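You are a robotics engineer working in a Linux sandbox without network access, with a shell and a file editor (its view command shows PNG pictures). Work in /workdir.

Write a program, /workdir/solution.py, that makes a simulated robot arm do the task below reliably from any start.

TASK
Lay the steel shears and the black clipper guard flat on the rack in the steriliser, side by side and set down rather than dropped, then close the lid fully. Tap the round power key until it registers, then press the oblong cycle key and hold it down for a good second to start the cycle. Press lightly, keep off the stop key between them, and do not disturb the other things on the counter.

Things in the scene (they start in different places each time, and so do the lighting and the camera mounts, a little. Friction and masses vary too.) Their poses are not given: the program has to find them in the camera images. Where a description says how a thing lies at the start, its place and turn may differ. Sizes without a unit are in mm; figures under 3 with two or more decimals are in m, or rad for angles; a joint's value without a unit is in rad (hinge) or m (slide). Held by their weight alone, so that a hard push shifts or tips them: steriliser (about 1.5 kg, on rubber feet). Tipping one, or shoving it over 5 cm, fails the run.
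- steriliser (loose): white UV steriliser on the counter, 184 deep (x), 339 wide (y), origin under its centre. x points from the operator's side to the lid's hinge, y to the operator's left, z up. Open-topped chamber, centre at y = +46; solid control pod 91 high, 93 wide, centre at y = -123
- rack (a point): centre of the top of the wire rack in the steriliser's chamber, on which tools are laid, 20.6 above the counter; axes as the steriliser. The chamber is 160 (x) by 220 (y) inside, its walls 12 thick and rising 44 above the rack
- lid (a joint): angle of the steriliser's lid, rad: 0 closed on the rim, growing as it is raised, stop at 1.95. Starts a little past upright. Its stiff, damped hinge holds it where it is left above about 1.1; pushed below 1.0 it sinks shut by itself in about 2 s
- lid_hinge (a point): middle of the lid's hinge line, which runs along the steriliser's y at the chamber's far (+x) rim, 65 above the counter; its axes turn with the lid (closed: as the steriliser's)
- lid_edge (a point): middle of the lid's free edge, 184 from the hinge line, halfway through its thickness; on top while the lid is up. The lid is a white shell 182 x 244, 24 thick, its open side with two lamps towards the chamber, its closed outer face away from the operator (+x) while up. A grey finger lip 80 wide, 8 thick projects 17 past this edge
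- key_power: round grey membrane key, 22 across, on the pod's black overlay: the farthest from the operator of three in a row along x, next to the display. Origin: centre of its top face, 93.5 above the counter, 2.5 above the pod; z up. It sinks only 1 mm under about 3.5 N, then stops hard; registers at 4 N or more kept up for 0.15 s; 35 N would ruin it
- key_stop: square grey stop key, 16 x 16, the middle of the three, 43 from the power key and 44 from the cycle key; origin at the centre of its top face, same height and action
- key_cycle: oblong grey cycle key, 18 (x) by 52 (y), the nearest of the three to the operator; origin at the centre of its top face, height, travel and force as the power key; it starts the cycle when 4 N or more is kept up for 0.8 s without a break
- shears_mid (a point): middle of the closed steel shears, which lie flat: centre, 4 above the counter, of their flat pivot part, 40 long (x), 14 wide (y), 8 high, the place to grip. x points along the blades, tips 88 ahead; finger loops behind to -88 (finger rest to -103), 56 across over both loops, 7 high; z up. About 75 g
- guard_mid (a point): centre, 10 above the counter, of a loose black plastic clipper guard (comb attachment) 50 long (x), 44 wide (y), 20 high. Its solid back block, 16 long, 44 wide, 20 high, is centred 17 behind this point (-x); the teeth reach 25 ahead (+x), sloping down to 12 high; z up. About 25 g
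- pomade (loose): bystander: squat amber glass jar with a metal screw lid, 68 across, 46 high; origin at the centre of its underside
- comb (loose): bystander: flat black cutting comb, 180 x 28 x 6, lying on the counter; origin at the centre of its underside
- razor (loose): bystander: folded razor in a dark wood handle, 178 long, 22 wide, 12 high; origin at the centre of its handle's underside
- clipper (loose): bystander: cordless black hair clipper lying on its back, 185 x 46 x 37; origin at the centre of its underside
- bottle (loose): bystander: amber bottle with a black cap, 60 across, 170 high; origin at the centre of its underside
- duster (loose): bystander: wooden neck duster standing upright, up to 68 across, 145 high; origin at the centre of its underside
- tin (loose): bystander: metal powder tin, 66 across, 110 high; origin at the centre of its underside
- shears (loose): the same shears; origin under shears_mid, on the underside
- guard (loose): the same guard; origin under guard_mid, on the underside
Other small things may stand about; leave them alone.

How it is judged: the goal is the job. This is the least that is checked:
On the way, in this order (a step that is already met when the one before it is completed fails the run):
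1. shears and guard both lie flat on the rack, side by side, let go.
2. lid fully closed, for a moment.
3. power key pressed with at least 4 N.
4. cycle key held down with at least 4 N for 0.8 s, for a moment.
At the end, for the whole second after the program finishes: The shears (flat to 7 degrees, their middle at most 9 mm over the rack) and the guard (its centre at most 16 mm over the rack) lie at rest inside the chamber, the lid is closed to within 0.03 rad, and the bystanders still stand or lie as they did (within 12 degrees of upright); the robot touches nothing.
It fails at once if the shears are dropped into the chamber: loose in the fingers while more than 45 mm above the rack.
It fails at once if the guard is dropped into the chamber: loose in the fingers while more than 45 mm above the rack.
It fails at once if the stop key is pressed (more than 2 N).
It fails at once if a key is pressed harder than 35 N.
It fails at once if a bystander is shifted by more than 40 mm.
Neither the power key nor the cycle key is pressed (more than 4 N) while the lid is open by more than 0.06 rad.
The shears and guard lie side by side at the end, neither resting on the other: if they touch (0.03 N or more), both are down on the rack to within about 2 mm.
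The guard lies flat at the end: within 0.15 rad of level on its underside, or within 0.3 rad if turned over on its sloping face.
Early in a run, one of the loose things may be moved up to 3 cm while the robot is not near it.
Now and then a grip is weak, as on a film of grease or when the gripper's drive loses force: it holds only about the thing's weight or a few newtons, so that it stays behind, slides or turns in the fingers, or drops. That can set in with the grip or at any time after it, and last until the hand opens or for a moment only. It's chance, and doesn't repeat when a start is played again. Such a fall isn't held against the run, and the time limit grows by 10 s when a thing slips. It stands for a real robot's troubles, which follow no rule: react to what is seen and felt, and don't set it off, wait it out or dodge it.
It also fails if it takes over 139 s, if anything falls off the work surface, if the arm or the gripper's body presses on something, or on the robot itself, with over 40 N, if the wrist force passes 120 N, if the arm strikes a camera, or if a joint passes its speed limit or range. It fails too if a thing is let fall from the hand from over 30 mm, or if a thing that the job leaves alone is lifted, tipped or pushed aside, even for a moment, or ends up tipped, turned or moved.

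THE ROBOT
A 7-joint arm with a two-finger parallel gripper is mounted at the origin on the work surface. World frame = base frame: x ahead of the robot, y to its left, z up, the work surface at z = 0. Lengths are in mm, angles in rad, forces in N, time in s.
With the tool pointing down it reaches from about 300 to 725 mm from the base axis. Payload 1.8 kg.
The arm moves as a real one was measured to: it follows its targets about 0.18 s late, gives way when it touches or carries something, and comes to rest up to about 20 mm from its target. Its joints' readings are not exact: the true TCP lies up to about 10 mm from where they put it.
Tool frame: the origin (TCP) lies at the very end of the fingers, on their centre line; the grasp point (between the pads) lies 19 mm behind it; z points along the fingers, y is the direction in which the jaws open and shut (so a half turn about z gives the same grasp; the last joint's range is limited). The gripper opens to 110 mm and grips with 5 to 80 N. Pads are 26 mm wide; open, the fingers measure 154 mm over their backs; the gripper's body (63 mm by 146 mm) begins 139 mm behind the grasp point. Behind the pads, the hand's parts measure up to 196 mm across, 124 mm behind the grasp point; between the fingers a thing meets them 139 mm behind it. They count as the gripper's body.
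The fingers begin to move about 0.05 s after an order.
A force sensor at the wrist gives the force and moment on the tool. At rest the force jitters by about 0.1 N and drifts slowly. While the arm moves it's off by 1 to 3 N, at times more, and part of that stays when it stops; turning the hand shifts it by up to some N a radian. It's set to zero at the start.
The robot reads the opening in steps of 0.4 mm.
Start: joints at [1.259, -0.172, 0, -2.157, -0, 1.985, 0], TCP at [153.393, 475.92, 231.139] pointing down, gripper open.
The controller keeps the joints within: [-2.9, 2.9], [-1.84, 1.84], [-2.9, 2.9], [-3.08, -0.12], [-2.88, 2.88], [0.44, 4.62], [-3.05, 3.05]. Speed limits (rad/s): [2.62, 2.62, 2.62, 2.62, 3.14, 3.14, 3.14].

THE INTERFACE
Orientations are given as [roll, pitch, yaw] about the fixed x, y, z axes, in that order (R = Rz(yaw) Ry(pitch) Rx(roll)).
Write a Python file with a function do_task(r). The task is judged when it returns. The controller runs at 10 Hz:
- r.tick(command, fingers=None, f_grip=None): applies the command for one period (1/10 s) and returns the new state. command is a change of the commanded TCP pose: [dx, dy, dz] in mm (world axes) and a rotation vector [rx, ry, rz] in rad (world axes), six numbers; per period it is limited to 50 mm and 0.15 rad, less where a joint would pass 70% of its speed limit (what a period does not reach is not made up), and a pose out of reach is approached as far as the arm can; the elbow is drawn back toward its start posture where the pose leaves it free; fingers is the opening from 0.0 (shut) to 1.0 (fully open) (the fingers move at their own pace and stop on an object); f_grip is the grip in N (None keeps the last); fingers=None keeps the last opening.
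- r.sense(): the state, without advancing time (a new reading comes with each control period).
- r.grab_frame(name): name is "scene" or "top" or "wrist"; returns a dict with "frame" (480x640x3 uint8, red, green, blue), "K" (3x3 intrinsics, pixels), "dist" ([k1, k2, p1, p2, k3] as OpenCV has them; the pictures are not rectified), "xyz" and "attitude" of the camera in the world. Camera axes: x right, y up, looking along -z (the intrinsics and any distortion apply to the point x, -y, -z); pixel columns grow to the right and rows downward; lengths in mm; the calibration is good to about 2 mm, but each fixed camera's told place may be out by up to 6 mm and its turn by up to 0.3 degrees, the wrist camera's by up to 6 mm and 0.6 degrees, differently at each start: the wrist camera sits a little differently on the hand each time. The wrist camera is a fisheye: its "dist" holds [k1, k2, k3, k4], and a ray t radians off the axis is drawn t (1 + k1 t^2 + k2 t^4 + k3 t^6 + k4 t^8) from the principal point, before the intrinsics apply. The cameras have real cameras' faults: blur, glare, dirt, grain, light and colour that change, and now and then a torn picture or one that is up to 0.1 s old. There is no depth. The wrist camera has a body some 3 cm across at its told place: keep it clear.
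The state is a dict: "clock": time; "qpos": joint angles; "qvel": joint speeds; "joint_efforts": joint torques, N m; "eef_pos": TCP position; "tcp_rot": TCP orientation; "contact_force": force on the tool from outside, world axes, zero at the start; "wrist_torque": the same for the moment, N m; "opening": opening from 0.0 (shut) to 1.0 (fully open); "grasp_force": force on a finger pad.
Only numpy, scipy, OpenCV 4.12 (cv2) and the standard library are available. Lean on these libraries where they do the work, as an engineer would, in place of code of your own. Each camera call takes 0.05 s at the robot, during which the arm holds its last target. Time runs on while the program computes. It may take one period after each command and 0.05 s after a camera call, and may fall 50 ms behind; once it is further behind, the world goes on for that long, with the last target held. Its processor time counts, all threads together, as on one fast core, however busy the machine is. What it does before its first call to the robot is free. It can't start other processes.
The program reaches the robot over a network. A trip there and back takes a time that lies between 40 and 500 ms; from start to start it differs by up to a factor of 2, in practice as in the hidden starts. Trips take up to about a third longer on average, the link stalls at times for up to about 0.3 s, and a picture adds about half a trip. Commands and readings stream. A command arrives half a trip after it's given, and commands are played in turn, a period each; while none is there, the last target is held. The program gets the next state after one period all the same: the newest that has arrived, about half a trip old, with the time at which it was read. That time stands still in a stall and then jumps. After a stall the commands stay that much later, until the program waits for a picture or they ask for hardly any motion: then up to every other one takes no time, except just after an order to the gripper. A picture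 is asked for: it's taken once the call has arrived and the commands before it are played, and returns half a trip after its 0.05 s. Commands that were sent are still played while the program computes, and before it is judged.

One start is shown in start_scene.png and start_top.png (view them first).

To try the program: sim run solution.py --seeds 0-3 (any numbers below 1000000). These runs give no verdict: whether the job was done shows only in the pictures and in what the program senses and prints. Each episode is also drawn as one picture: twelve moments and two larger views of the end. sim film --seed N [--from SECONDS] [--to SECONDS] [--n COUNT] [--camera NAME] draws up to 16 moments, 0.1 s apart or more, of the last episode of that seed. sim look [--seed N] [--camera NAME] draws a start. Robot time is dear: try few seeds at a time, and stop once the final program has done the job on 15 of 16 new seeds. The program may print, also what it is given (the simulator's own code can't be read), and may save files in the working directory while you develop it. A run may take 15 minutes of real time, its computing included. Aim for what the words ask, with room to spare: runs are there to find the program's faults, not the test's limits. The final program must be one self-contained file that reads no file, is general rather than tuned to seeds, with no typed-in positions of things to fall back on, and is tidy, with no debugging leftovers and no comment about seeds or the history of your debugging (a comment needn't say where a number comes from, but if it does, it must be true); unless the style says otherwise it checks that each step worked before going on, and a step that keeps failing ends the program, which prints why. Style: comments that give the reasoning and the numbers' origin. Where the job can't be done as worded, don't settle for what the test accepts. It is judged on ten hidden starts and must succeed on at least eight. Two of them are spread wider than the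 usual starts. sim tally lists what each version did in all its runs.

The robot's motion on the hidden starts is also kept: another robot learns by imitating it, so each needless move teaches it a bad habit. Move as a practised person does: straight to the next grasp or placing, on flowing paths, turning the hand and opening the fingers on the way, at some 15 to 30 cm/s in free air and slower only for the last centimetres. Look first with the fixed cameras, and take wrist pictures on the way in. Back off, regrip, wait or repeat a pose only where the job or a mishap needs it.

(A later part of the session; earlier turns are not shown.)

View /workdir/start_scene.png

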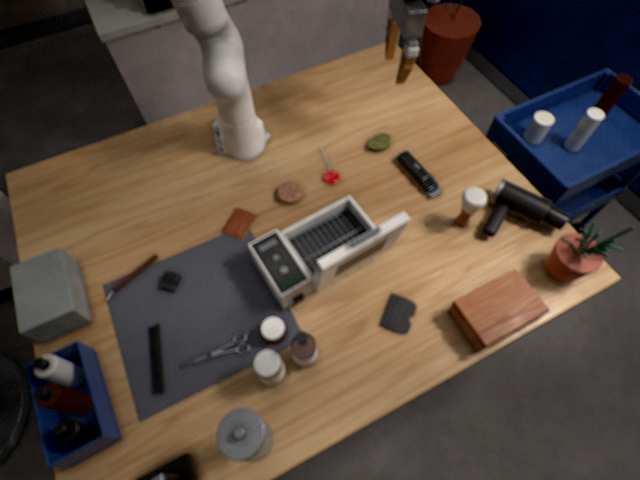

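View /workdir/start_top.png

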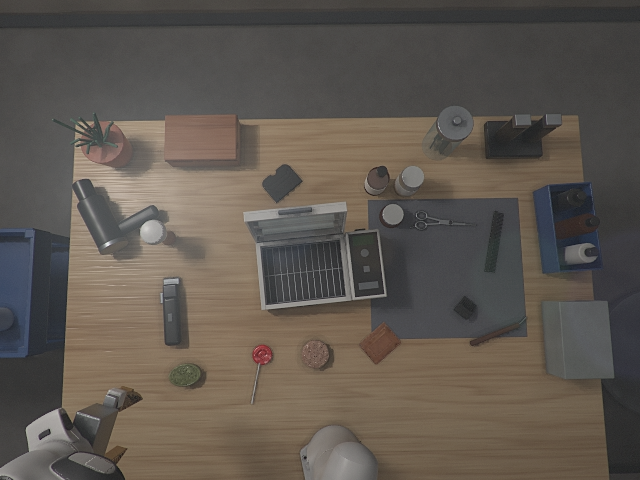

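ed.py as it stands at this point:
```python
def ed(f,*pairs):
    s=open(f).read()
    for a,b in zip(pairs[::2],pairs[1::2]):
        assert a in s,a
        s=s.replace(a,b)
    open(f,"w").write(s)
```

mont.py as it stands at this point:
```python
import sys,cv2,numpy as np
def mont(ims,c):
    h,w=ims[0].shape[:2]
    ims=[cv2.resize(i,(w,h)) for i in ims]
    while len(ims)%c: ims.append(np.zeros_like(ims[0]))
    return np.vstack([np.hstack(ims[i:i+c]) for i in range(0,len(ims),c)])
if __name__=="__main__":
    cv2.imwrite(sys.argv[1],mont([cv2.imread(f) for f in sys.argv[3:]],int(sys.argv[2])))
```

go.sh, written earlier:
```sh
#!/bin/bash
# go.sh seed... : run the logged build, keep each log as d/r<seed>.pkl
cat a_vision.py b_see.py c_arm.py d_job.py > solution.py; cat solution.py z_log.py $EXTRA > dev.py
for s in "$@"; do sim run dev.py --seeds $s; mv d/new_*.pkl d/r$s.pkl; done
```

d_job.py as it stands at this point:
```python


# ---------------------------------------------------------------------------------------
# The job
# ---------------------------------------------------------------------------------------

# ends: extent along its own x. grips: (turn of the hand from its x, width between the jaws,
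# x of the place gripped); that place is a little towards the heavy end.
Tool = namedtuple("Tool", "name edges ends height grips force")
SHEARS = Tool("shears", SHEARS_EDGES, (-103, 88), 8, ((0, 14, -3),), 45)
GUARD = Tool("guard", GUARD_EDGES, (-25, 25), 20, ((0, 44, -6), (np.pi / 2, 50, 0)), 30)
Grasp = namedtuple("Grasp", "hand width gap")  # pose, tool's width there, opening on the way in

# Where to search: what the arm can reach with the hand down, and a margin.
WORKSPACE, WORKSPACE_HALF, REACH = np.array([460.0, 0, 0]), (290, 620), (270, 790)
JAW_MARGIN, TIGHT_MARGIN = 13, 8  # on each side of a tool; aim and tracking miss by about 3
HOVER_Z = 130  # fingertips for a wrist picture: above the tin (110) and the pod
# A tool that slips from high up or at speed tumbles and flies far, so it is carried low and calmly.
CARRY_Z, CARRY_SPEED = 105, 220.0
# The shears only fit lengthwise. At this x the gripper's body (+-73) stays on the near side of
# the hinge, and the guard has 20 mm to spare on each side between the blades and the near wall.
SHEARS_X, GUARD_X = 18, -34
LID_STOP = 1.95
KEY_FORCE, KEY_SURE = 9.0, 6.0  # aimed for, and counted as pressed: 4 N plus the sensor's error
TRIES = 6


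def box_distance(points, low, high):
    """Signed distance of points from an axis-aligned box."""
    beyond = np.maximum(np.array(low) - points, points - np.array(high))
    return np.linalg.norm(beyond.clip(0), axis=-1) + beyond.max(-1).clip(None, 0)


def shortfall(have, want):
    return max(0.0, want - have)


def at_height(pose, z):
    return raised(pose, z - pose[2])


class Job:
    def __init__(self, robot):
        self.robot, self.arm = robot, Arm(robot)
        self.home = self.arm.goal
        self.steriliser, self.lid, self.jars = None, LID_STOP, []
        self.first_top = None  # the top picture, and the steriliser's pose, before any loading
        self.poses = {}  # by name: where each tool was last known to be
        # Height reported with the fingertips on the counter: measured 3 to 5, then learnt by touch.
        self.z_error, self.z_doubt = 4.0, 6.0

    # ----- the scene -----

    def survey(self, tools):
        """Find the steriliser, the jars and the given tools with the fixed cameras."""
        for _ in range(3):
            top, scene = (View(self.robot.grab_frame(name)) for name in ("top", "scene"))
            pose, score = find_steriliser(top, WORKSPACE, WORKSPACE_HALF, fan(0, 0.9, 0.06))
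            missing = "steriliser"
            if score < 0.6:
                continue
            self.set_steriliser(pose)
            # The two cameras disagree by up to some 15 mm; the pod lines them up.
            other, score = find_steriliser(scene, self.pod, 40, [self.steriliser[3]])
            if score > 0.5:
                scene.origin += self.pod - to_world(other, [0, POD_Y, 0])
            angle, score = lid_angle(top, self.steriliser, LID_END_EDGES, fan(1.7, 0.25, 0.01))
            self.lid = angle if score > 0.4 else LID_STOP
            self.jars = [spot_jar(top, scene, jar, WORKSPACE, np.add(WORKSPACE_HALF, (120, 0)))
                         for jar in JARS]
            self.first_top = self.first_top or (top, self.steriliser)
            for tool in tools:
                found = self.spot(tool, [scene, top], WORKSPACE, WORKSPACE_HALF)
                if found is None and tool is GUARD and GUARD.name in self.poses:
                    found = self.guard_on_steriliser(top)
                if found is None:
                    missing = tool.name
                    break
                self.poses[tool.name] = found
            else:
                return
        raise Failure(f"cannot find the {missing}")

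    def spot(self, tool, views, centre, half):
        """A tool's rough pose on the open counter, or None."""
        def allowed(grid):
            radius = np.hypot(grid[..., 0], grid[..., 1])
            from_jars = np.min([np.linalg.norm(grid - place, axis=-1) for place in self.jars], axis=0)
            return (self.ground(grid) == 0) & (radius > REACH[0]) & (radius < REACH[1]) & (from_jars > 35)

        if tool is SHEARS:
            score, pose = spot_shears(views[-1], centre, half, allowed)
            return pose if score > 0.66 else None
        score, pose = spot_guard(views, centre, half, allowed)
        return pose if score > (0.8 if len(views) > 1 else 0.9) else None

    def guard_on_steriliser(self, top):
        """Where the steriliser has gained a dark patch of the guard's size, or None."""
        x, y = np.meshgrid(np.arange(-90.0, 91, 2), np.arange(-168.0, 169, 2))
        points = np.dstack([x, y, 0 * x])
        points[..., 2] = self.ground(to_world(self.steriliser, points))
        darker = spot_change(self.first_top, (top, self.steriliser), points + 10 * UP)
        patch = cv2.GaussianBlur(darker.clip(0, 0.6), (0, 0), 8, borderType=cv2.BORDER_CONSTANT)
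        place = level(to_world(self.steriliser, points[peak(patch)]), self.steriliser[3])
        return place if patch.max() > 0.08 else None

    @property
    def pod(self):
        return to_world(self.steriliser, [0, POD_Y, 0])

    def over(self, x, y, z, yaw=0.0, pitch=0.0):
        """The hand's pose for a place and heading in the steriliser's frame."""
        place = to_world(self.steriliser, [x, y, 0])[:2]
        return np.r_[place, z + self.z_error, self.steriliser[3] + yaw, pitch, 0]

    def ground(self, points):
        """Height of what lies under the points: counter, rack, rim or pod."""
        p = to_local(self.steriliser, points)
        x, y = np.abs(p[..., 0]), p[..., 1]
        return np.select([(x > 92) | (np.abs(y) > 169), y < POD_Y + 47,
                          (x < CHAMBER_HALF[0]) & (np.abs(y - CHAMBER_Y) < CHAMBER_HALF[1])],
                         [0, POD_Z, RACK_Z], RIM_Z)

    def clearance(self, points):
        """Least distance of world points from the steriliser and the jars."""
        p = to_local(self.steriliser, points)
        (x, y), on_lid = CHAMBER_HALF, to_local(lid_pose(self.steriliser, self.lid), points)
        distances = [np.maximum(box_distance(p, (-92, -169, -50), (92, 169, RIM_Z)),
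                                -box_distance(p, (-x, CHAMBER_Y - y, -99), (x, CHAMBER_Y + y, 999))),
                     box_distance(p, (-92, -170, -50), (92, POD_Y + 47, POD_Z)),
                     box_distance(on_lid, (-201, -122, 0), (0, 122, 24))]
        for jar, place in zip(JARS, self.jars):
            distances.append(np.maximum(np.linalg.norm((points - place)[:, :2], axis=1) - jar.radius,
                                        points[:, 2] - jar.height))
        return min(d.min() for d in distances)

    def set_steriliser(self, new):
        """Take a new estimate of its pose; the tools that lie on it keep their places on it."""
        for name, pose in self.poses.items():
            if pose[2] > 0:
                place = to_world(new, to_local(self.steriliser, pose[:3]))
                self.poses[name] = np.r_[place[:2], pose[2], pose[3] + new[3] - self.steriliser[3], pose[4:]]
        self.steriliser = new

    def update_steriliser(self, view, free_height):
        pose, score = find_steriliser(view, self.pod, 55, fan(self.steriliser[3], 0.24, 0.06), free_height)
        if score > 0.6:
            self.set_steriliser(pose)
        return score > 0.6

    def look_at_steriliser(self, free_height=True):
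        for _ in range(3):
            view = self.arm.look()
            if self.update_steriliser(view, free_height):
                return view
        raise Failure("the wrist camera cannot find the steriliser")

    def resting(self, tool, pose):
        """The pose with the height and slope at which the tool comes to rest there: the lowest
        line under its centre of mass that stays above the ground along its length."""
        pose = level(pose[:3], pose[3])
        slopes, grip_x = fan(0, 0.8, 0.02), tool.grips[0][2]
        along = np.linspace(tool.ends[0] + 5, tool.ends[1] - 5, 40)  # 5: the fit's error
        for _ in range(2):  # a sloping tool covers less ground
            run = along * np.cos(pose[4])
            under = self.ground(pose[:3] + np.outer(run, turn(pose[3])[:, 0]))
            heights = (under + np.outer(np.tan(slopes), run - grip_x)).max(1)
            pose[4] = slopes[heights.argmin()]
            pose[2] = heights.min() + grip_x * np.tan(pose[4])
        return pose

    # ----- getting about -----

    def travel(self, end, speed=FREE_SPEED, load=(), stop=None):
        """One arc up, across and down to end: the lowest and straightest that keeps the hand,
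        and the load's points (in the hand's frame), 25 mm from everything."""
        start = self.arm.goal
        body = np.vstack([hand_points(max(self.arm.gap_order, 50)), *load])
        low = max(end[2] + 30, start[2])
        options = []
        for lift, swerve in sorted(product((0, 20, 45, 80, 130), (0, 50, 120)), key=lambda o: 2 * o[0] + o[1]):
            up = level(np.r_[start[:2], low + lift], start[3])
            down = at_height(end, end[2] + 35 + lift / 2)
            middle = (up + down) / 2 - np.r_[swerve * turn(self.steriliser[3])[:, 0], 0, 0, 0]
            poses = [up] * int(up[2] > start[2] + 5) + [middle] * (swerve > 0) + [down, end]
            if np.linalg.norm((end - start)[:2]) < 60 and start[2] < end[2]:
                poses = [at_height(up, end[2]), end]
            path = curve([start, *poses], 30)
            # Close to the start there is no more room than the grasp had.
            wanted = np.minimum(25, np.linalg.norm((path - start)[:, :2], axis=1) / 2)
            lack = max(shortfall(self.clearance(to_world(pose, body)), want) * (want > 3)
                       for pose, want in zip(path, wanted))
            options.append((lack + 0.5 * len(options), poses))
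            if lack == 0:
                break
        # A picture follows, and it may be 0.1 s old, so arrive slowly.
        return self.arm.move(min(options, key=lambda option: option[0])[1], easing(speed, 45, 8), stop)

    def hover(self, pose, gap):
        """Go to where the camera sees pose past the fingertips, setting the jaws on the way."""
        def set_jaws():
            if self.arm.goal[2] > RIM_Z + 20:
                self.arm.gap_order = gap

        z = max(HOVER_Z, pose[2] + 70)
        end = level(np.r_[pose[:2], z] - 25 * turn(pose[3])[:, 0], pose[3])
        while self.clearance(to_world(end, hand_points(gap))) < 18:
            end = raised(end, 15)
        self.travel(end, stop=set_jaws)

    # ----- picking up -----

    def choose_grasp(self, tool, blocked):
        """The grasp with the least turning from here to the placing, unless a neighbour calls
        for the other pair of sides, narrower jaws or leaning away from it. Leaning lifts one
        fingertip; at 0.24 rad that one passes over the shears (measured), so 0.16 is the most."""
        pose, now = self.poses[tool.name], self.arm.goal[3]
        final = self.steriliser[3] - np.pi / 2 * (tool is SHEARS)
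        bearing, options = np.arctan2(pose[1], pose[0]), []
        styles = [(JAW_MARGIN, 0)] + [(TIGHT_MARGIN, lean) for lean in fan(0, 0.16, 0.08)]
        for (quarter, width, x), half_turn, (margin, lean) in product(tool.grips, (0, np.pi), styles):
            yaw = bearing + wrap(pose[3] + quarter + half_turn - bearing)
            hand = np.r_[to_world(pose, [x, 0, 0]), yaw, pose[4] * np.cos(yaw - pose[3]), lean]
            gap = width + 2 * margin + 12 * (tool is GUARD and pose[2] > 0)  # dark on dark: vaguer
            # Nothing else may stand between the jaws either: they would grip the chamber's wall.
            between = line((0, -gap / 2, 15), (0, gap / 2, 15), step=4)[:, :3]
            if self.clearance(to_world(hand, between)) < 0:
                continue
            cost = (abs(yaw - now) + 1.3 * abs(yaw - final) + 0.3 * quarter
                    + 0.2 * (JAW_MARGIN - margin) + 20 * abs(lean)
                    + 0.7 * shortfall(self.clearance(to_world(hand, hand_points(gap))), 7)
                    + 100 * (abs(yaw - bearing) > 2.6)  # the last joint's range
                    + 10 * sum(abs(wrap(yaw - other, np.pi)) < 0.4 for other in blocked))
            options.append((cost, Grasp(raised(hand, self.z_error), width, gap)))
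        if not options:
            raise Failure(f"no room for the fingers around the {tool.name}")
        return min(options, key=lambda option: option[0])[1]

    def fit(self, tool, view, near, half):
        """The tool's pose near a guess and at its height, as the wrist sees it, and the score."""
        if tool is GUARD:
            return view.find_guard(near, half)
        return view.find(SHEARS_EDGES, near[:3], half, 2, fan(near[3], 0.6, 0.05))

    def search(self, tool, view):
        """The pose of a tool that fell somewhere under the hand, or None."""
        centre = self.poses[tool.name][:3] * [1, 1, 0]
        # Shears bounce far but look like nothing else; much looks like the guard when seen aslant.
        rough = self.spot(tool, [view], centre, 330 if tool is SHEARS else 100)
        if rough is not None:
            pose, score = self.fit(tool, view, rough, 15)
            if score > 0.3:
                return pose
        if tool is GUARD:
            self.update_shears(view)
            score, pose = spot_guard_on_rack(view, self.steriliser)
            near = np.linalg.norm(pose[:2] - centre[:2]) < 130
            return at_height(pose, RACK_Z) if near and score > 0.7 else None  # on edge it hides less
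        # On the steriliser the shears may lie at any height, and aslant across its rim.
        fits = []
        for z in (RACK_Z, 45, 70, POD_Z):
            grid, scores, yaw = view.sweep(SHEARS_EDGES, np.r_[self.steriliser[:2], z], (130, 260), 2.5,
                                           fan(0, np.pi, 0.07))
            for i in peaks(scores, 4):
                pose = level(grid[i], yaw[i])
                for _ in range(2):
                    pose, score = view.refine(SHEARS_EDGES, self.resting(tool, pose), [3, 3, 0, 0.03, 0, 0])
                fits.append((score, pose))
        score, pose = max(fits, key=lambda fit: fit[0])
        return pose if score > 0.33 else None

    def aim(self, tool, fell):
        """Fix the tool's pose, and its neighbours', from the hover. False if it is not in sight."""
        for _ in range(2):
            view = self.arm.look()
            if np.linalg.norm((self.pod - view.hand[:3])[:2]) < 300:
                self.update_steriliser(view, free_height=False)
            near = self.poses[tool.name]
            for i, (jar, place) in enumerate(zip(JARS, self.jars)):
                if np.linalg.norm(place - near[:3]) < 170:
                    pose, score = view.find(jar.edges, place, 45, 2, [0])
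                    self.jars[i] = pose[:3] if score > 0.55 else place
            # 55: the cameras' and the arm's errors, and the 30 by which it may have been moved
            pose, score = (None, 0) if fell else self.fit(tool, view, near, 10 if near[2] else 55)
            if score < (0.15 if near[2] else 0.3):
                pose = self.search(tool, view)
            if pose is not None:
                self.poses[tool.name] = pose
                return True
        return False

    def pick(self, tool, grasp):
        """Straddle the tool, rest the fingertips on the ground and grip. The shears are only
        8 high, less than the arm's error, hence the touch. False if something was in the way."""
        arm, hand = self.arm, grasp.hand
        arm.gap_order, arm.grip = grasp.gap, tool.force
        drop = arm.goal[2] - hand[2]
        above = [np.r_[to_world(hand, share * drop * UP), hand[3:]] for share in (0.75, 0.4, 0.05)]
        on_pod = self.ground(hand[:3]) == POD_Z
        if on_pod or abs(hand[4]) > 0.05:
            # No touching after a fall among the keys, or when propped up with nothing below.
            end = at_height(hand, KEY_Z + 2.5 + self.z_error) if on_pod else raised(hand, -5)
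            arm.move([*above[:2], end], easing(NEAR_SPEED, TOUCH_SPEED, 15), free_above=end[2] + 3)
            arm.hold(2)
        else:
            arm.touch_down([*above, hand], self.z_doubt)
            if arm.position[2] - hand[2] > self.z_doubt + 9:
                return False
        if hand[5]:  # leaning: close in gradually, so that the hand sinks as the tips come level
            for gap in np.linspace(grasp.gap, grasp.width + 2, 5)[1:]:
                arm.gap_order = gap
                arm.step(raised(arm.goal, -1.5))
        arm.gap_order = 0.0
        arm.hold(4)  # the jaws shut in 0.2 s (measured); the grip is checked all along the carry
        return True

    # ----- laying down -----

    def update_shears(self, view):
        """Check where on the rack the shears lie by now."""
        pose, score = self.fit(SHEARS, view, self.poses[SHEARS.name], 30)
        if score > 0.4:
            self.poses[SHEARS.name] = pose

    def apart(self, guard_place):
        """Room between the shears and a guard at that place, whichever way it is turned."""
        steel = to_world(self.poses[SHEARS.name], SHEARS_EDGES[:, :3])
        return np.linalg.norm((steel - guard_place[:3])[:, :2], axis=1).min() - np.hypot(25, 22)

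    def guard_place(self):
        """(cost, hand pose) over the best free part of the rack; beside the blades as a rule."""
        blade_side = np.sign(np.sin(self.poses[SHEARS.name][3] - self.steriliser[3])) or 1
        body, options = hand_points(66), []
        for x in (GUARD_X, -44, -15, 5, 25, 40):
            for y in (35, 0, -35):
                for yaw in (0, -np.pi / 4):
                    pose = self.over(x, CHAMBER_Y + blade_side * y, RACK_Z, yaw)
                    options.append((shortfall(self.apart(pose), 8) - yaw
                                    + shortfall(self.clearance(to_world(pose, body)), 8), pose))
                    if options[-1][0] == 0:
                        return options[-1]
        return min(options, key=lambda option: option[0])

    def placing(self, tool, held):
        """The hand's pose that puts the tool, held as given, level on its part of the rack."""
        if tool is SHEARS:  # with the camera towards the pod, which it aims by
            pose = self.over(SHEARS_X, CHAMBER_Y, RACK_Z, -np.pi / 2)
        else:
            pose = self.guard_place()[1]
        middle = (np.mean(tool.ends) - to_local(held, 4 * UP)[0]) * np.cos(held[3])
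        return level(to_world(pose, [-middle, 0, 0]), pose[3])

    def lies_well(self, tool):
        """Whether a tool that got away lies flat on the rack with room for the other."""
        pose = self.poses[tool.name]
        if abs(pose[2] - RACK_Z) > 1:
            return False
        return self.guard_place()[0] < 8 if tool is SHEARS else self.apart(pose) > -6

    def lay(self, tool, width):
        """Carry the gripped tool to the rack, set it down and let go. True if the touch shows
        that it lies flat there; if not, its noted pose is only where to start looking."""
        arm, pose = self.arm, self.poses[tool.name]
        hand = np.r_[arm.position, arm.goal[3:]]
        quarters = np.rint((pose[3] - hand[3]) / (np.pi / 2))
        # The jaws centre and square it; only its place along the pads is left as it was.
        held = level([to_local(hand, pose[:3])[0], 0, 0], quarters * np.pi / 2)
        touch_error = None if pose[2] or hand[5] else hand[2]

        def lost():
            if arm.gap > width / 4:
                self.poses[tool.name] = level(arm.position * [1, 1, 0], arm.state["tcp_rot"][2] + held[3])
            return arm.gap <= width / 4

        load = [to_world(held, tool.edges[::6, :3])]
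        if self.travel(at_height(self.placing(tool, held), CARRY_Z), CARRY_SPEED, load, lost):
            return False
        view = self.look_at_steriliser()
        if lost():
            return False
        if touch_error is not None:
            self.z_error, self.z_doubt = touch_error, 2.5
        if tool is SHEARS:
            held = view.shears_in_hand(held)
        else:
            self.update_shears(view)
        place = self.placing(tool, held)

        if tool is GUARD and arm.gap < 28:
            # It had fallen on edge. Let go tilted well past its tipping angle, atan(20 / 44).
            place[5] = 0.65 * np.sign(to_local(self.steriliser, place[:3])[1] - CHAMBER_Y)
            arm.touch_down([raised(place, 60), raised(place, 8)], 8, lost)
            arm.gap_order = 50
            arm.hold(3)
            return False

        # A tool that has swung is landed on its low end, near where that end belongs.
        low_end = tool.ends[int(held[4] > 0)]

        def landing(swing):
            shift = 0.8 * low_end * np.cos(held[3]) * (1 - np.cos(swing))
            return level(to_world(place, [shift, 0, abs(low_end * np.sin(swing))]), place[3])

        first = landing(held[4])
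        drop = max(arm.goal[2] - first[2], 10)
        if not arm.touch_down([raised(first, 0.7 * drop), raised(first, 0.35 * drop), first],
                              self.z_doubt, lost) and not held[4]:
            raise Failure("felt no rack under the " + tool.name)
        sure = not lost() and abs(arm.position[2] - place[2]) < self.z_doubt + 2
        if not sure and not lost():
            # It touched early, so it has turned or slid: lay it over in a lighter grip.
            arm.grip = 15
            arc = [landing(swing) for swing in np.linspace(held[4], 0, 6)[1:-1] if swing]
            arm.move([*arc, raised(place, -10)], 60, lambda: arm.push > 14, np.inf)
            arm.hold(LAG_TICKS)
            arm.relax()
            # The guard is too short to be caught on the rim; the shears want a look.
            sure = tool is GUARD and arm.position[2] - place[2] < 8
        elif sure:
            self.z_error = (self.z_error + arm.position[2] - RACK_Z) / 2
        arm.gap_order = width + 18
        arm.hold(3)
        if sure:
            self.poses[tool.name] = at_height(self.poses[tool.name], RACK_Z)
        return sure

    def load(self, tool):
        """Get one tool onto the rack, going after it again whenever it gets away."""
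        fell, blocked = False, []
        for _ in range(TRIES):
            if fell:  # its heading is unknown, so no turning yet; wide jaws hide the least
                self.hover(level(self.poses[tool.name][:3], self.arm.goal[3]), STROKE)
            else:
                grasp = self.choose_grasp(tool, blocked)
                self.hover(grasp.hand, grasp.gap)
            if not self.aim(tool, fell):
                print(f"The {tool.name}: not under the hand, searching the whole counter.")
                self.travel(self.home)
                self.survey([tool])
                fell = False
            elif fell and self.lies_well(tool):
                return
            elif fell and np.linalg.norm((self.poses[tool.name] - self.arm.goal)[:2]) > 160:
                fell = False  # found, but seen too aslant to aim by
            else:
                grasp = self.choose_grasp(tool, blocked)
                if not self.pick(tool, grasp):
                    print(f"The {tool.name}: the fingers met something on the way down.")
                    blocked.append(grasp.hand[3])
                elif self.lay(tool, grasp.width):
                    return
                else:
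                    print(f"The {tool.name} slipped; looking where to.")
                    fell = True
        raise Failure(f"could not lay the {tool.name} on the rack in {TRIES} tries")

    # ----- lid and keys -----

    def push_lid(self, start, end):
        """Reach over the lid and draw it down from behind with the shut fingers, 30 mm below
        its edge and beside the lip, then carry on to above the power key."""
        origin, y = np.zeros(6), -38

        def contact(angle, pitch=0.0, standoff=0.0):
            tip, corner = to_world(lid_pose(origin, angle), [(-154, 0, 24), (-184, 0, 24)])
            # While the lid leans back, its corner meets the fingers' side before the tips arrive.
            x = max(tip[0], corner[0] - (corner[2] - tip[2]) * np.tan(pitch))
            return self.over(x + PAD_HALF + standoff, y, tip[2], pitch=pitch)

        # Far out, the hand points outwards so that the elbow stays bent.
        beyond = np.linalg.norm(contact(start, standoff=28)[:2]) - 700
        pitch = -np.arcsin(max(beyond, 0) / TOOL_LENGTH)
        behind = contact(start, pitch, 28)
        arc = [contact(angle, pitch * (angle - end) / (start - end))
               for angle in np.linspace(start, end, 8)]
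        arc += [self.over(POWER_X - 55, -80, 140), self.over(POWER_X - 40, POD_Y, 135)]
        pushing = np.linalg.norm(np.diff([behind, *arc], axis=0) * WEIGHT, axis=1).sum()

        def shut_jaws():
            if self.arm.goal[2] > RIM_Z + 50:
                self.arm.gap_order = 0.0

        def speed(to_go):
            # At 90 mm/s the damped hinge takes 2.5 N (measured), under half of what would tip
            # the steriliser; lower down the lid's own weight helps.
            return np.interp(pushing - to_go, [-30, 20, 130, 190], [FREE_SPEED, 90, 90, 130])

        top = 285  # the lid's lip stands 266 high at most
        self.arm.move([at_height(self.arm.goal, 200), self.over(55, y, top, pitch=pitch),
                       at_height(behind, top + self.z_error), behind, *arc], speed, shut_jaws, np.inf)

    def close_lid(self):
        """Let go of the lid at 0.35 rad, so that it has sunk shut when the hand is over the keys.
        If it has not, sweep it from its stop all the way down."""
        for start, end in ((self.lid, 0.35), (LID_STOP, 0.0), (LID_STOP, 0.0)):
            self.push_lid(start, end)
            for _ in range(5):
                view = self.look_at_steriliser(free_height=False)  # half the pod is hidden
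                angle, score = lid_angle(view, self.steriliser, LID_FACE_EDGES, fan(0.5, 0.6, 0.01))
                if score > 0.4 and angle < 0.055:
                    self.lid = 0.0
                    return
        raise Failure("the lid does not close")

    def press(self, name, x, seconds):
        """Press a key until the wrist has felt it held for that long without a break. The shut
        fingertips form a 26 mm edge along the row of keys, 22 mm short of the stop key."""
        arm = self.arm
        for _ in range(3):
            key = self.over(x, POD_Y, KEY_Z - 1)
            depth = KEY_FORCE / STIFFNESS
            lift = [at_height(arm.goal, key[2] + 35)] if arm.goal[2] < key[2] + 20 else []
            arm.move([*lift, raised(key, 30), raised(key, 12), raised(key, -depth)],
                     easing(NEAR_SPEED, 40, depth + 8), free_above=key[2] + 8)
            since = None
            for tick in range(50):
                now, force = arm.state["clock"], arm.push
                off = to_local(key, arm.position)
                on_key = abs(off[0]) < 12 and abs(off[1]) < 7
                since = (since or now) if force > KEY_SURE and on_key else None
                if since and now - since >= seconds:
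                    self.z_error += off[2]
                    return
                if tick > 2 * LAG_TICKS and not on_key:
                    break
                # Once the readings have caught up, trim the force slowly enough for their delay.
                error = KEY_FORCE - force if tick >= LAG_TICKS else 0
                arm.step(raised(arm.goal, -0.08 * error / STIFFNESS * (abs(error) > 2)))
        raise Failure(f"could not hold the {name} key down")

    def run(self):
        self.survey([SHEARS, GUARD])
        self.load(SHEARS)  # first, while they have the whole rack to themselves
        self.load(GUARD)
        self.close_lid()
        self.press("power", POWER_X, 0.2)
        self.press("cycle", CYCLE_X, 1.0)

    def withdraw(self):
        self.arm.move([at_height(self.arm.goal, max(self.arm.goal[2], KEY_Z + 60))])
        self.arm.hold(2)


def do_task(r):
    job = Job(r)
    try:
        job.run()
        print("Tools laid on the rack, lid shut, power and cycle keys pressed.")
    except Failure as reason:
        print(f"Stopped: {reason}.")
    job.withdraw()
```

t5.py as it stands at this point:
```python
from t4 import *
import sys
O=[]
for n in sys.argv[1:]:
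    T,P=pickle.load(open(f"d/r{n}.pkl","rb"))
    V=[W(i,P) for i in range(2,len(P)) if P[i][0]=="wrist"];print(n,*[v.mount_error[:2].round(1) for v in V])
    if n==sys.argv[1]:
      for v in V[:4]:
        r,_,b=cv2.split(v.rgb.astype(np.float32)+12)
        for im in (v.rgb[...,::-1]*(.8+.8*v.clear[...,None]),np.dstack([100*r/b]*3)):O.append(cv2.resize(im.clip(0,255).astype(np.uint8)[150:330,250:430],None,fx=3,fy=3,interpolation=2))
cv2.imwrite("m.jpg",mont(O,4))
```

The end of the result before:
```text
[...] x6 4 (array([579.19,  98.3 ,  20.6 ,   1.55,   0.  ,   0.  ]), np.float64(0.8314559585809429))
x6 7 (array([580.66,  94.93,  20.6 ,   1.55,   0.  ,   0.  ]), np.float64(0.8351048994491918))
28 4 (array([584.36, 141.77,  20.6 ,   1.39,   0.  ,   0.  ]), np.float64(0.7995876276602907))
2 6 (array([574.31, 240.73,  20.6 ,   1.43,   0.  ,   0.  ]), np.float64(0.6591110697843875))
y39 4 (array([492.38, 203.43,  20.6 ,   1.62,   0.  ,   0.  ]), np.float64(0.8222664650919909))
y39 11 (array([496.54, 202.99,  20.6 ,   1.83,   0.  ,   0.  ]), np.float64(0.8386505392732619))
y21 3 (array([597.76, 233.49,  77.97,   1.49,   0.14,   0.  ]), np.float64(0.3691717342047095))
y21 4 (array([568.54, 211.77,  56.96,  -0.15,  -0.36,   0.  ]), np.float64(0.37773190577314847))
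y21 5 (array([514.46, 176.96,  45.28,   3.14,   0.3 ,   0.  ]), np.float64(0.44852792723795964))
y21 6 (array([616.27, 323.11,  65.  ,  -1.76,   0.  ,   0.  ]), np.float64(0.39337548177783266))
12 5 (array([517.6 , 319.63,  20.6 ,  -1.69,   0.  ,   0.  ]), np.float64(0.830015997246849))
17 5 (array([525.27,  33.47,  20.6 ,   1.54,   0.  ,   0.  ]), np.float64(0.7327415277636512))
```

```bash
cd /workdir; python3 - <<'E'
from ed import ed
ed("d_job.py","score > 0.33","score > tool.match","            if score > 0.3:","            if score > tool.match:","(0.15 if near[2] else 0.3)","tool.match - 0.1 * (near[2] > 0)",
"        if score > 0.4:\n            self.poses[SH","        if score > SHEARS.match:\n            self.poses[SH",
"ends height grips force","ends grips force match","(-103, 88), 8, ((0, 14, -3),), 45)","(-103, 88), ((0, 14, -3),), 45, 0.48)","(-25, 25), 20,","(-25, 25),","0)), 30)","0)), 30, 0.27)",
"towards the heavy end.","towards the heavy end. match: the least\n# score of a wrist fit that is believed (true ones measured above 0.65 and 0.35).")
E
cat > sheet.py <<'E'
import sys,pickle,cv2,numpy as np,subprocess
from mont import mont
O=[]
for n in sys.argv[1:]:
    T,P=pickle.load(open(f"d/r{n}.pkl","rb"))
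    weak=[round(x[3]["clock"],1) for a,x in zip(T,T[12:]) if a[1]==0 and x[1]==0 and x[3]["opening"]>.04 and x[3]["grasp_force"]<.6*x[2]]
    top=max(T,key=lambda x:x[3]["eef_pos"][2]*(x[3]["clock"]>15))[3]["clock"]
    t=max(x[3]["clock"] for x in T if x[3]["clock"]<top and x[3]["eef_pos"][2]<100)
    f=subprocess.run(f"sim film --seed {n} --from {t-.1:.2f} --to {t:.2f} --n 1 --camera wrist",shell=True,capture_output=True,text=True).stdout.split()[-1]
    a=cv2.imread(f);h,w=a.shape[:2];print(n,"weak",weak,a.shape)
    import glob,os
    e=cv2.imread(max(glob.glob(f"pics/film_*_{n}.png"),key=os.path.getmtime))[-450:,600:][90:400,90:550]
    O+=[cv2.putText(cv2.resize(a[h//4:h*2//3,w*2//7:w*5//7],(460,330),interpolation=2),n,(5,20),0,.7,(0,0,255),2),e]
cv2.imwrite("m.jpg",mont(O,4))
E
./go.sh 100 101 102 103 104 105 | grep -v -e drawn -e '^1 run' -e printed -e 'update_steriliser True'; python3 sheet.py 100 101 102 103 104 105
```

View /workdir/m.jpg

```text
seed 100: ran (39.38 s, 1.26 s of it while the program computed)
  peaks (forces smoothed over 0.04 s; joint_speed as a share of its limit): {'wrist_N': 13.56, 'joint_speed': 0.47}
      lid_angle (1.85 0.61) 
      spot_shears (1.06 [ 545. -365. 0. 2.39 0. 0. ]) 
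      spot_guard (1.17 [ 427. -255. 0. 0.64 0. 0. ]) 
      update_steriliser False [497.36 37.52 0. -0.1 ]
      fit ([ 553.67 -368.96 0. 2.33 0. 0. ] 0.78) [ 4.07 -1.57]
      touch_down True (8.79 [-0.75 0.19 0.15] 9.00)
      pick True ([ 555.74 -371.13 4. -0.81 0. 0. ] 14 40)
      shears_in_hand [-2.5 0. 0. 3.14 0. 0. ] (-2.50 11.21)
      touch_down True (14.47 [-1.95 -0.05 -0.71] 3.08)
      fit ([ 422.83 -261.65 0. 3.66 0. 0. ] 0.31) [ 4.26 -1.3 ]
      touch_down True (20.05 [-0.68 0.41 -0.86] 7.23)
      pick True ([ 422.83 -261.65 4.05 -1.05 0. 0. ] 50 76)
      fit ([531.92 88.13 20.6 1.44 0. 0. ] 0.76) [ 4.11 -1.25]
      touch_down True (25.65 [-1.31 -0.48 0.37] 6.36)
      lid_angle (-0.01 0.84) 
      press None (33.81 [-0.99 -0.48] 3.71 8.09)
      press None (36.83 [-0.84 1.14] 2.96 12.60)
    Tools laid on the rack, lid shut, power and cycle keys pressed.
seed 101: ran (43.55 s, 1.23 s of it while the program computed)
  peaks (forces smoothed over 0.04 s; joint_speed as a share of its limit): {'wrist_N': 13.14, 'joint_speed': 0.46}
      lid_angle (1.72 0.81) 
      spot_shears (1.09 [ 572.5 -362.5 0. -1.11 0. 0. ]) 
      spot_guard (1.32 [ 481. -120. 0. 0.64 0. 0. ]) 
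      fit ([ 548.3 -387.9 0. -1.17 0. 0. ] 0.84) [ 3.54 -0.09]
      touch_down True (10.09 [-0.6 0.09 0.19] 8.56)
      pick True ([ 547.12 -385.15 4. -1.17 0. 0. ] 14 40)
      shears_in_hand [3.28 0. 0. 0. 0. 0. ] (3.28 11.21)
      touch_down True (16.72 [-0.41 -0.09 0.19] 2.60)
      fit ([ 484.67 -123.69 0. 3.59 0. 0. ] 0.49) [3.66 0.1 ]
      touch_down True (23.85 [-2.72 0.9 -0.36] 5.15)
      pick True ([ 490.07 -121.08 4.05 0.45 0. 0. ] 44 70)
      fit ([564.43 219.15 20.6 -1.5 0. 0. ] 0.76) [3.81 0.08]
      touch_down True (29.31 [-0.67 -0.62 0.77] 2.34)
      lid_angle (0.01 0.81) 
      press None (37.67 [-0.96 0.62] 3.81 10.41)
      press None (40.81 [-0.49 2.81] 3.19 11.75)
    Tools laid on the rack, lid shut, power and cycle keys pressed.
seed 102: ran (38.83 s, 1.2 s of it while the program computed)
  peaks (forces smoothed over 0.04 s; joint_speed as a share of its limit): {'wrist_N': 12.39, 'joint_speed': 0.44}
      lid_angle (1.78 0.65) 
      spot_shears (0.99 [ 507.5 -405. 0. -1.11 0. 0. ]) 
      spot_guard (1.17 [ 547. -249. 0. 1.15 0. 0. ]) 
      fit ([ 481.88 -423.39 0. -1.12 0. 0. ] 0.88) [-3.8 -1.67]
      touch_down True (8.94 [-0.36 1.36 -0.09] 9.72)
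      pick True ([ 480.57 -420.69 4. -1.12 0. 0. ] 14 40)
      shears_in_hand [4.27 0. 0. 0. 0. 0. ] (4.27 11.21)
      touch_down True (15.02 [-2.03 -0.3 -0.26] 4.31)
      update_steriliser False [546.41 67.98 -4.76 -0.04]
      fit ([ 544.93 -273.27 0. 2.75 0. 0. ] 0.34) [-3.86 -1.67]
      touch_down True (20.16 [0.65 0.13 9.44] -0.75)
      pick True ([ 550.48 -275.56 3.9 -0.39 0. 0. ] 44 70)
      fit ([565.02 104.45 20.6 -1.61 0. 0. ] 0.77) [-3.96 -1.67]
      touch_down True (25.18 [-1.56 0.16 3.15] 2.38)
      lid_angle (0.00 0.74) 
      press None (33.20 [-0.25 0.67] 3.81 9.91)
      press None (36.28 [-0.29 2.66] 3.20 11.89)
    Tools laid on the rack, lid shut, power and cycle keys pressed.
seed 103: ran (44.49 s, 1.53 s of it while the program computed)
  peaks (forces smoothed over 0.04 s; joint_speed as a share of its limit): {'wrist_N': 12.68, 'joint_speed': 0.47}
      lid_angle (1.83 0.71) 
      spot_shears (1.06 [ 432.5 -302.5 0. 1.62 0. 0. ]) 
      spot_guard (1.08 [ 529. -327. 0. -0.89 0. 0. ]) 
      update_steriliser False [520.28 0.93 0. 0.2 ]
      fit ([ 437.51 -327.07 0. 1.59 0. 0. ] 0.79) [3.32 2.7 ]
      touch_down True (8.62 [-0.66 0.94 -0.54] 6.88)
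      pick True ([ 437.55 -330.07 4. -1.56 0. 0. ] 14 40)
    The shears slipped; looking where to.
      update_steriliser False [520.28 0.93 0. 0.2 ]
      spot_shears (1.24 [ 435.17 -328.44 0. 1.62 0. 0. ]) 
      fit ([ 436.87 -328.13 0. 1.6 0. 0. ] 0.82) [3.17 2.35]
      search [ 436.87 -328.13 0. 1.6 0. 0. ] 
      touch_down True (13.57 [-3.02 0.33 -1.12] 5.63)
      pick True ([ 436.95 -331.13 4. -1.55 0. 0. ] 14 40)
      shears_in_hand [-2.62 0. 0. 3.14 0. 0. ] (-2.62 8.06)
      touch_down True (19.16 [-0.65 -0.68 0.35] 6.96)
      fit ([ 542.71 -342.98 0. 7.05 0. 0. ] 0.26) [2.61 2.04]
      spot_guard (1.09 [ 547. -324. 0. -1.57 0. 0. ]) 
      fit ([ 546.61 -332.2 0. 0.87 0. 0. ] 0.30) [2.61 2.04]
      search [ 546.61 -332.2 0. 0.87 0. 0. ] 
      touch_down True (25.23 [-0.13 0.42 1.37] 4.27)
      pick True ([ 542.74 -336.78 2.63 0.87 0. 0. ] 44 70)
      fit ([537.13 32.46 20.6 1.73 0. 0. ] 0.81) [2.43 2.15]
      touch_down True (30.67 [-1.99 -0.51 -0.53] 5.20)
      lid_angle (-0.02 0.76) 
      press None (38.58 [0.82 0.2 ] 3.25 7.63)
      press None (41.83 [0.02 1.68] 2.30 10.99)
    Tools laid on the rack, lid shut, power and cycle keys pressed.
seed 104: ran (56.82 s, 1.42 s of it while the program computed)
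  peaks (forces smoothed over 0.04 s; joint_speed as a share of its limit): {'wrist_N': 17.84, 'joint_speed': 0.47}
      lid_angle (1.73 0.80) 
      spot_shears (1.04 [ 345. -247.5 0. -3.07 0. 0. ]) 
      spot_guard (1.35 [ 625. -294. 0. 0.13 0. 0. ]) 
      fit ([ 358.22 -262.02 0. -3.11 0. 0. ] 0.68) [ 4.11 -2.07]
      touch_down True (9.18 [-4.55 -0.76 -1.35] 11.77)
      pick True ([ 361.22 -261.91 4. 0.04 0. 0. ] 14 40)
      shears_in_hand [ 1.54 0. 0. -3.14 0. 0. ] (1.54 11.21)
      touch_down True (15.58 [-1.97 -0.01 1.51] 2.69)
      fit ([ 637.39 -232.23 0. 0.21 0. 0. ] 0.42) [ 3.52 -1.79]
      touch_down True (23.56 [-0.75 -0.41 1.75] 4.68)
      pick True ([ 637.39 -232.23 3.23 -1.36 0. 0. ] 50 76)
    The guard slipped; looking where to.
      update_steriliser False [525.62 73.15 0.89 -0.09]
      spot_guard (1.03 [ 629.14 -312.37 0. -0.04 0. 0. ]) 
      fit ([ 636.08 -323.88 0. 0.2 0. 0. ] 0.39) [ 3.44 -1.84]
      search [ 636.08 -323.88 0. 0.2 0. 0. ] 
      touch_down True (29.93 [ 1.52 1.46 19.04] 9.71)
      pick False ([ 630.2 -325.09 3.23 0.2 0. 0. ] 44 70)
    The guard: the fingers met something on the way down.
      spot_guard (1.32 [ 636.08 -311.88 0. 0.13 0. 0. ]) 
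      fit ([ 637.86 -307.41 0. 0.19 0. 0. ] 0.60) [ 3.4 -1.91]
      search [ 637.86 -307.41 0. 0.19 0. 0. ] 
      touch_down True (35.70 [-2.52 0.11 2.04] 3.50)
      pick True ([ 637.86 -307.41 3.23 -1.38 0. 0. ] 50 76)
      fit ([542.93 124.07 20.6 -4.81 0. 0. ] 0.70) [ 3.42 -1.81]
      touch_down True (42.38 [-1.9 -0.29 -0.89] 3.18)
      lid_angle (-0.01 0.81) 
      press None (50.70 [-0.98 -0.49] 3.62 10.00)
      press None (54.01 [-0.83 1.48] 3.00 12.60)
    Tools laid on the rack, lid shut, power and cycle keys pressed.
seed 105: ran (44.51 s, 1.2 s of it while the program computed)
  peaks (forces smoothed over 0.04 s; joint_speed as a share of its limit): {'wrist_N': 14.41, 'joint_speed': 0.46}
      lid_angle (1.73 0.84) 
      spot_shears (0.74 [ 445. -147.5 0. -1.04 0. 0. ]) 
      spot_guard (0.88 [ 478. -492. 0. 0.81 0. 0. ]) 
      update_steriliser False [484.4 269.85 0. 0.06]
      fit ([ 445.37 -163.08 0. -1.08 0. 0. ] 0.64) [-0.55 4.54]
      touch_down True (8.99 [-1.81 0.16 -1.16] 10.96)
      pick True ([ 443.96 -160.43 4. -1.08 0. 0. ] 14 40)
      shears_in_hand [4.06 0. 0. 0. 0. 0. ] (4.06 11.21)
      touch_down True (15.00 [-1.2 -1.49 1.38] 2.41)
      fit ([ 464.24 -539.16 0. 2.48 0. 0. ] 0.55) [-0.87 4.96]
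      touch_down True (22.18 [0.57 0.87 1.71] 5.47)
      pick True ([ 468.98 -542.83 3.35 -0.66 0. 0. ] 44 70)
      fit ([505.82 301.09 20.6 -1.52 0. 0. ] 0.70) [-0.77 5. ]
      touch_down True (29.90 [-1.39 -0.66 -1.37] 7.05)
      lid_angle (0.01 0.72) 
      press None (38.52 [-0.11 -0.85] 2.75 9.51)
      press None (41.73 [-1.23 1. ] 2.04 11.78)
    Tools laid on the rack, lid shut, power and cycle keys pressed.
100 weak [26.6, 26.7, 26.8] (450, 1200, 3)
101 weak [30.3, 30.4, 30.5] (450, 1200, 3)
102 weak [26.2, 26.3, 26.3] (450, 1200, 3)
103 weak [31.7, 31.8, 31.9] (450, 1200, 3)
104 weak [43.3, 43.4, 43.5] (450, 1200, 3)
105 weak [30.9, 31.0, 31.2] (450, 1200, 3)
```

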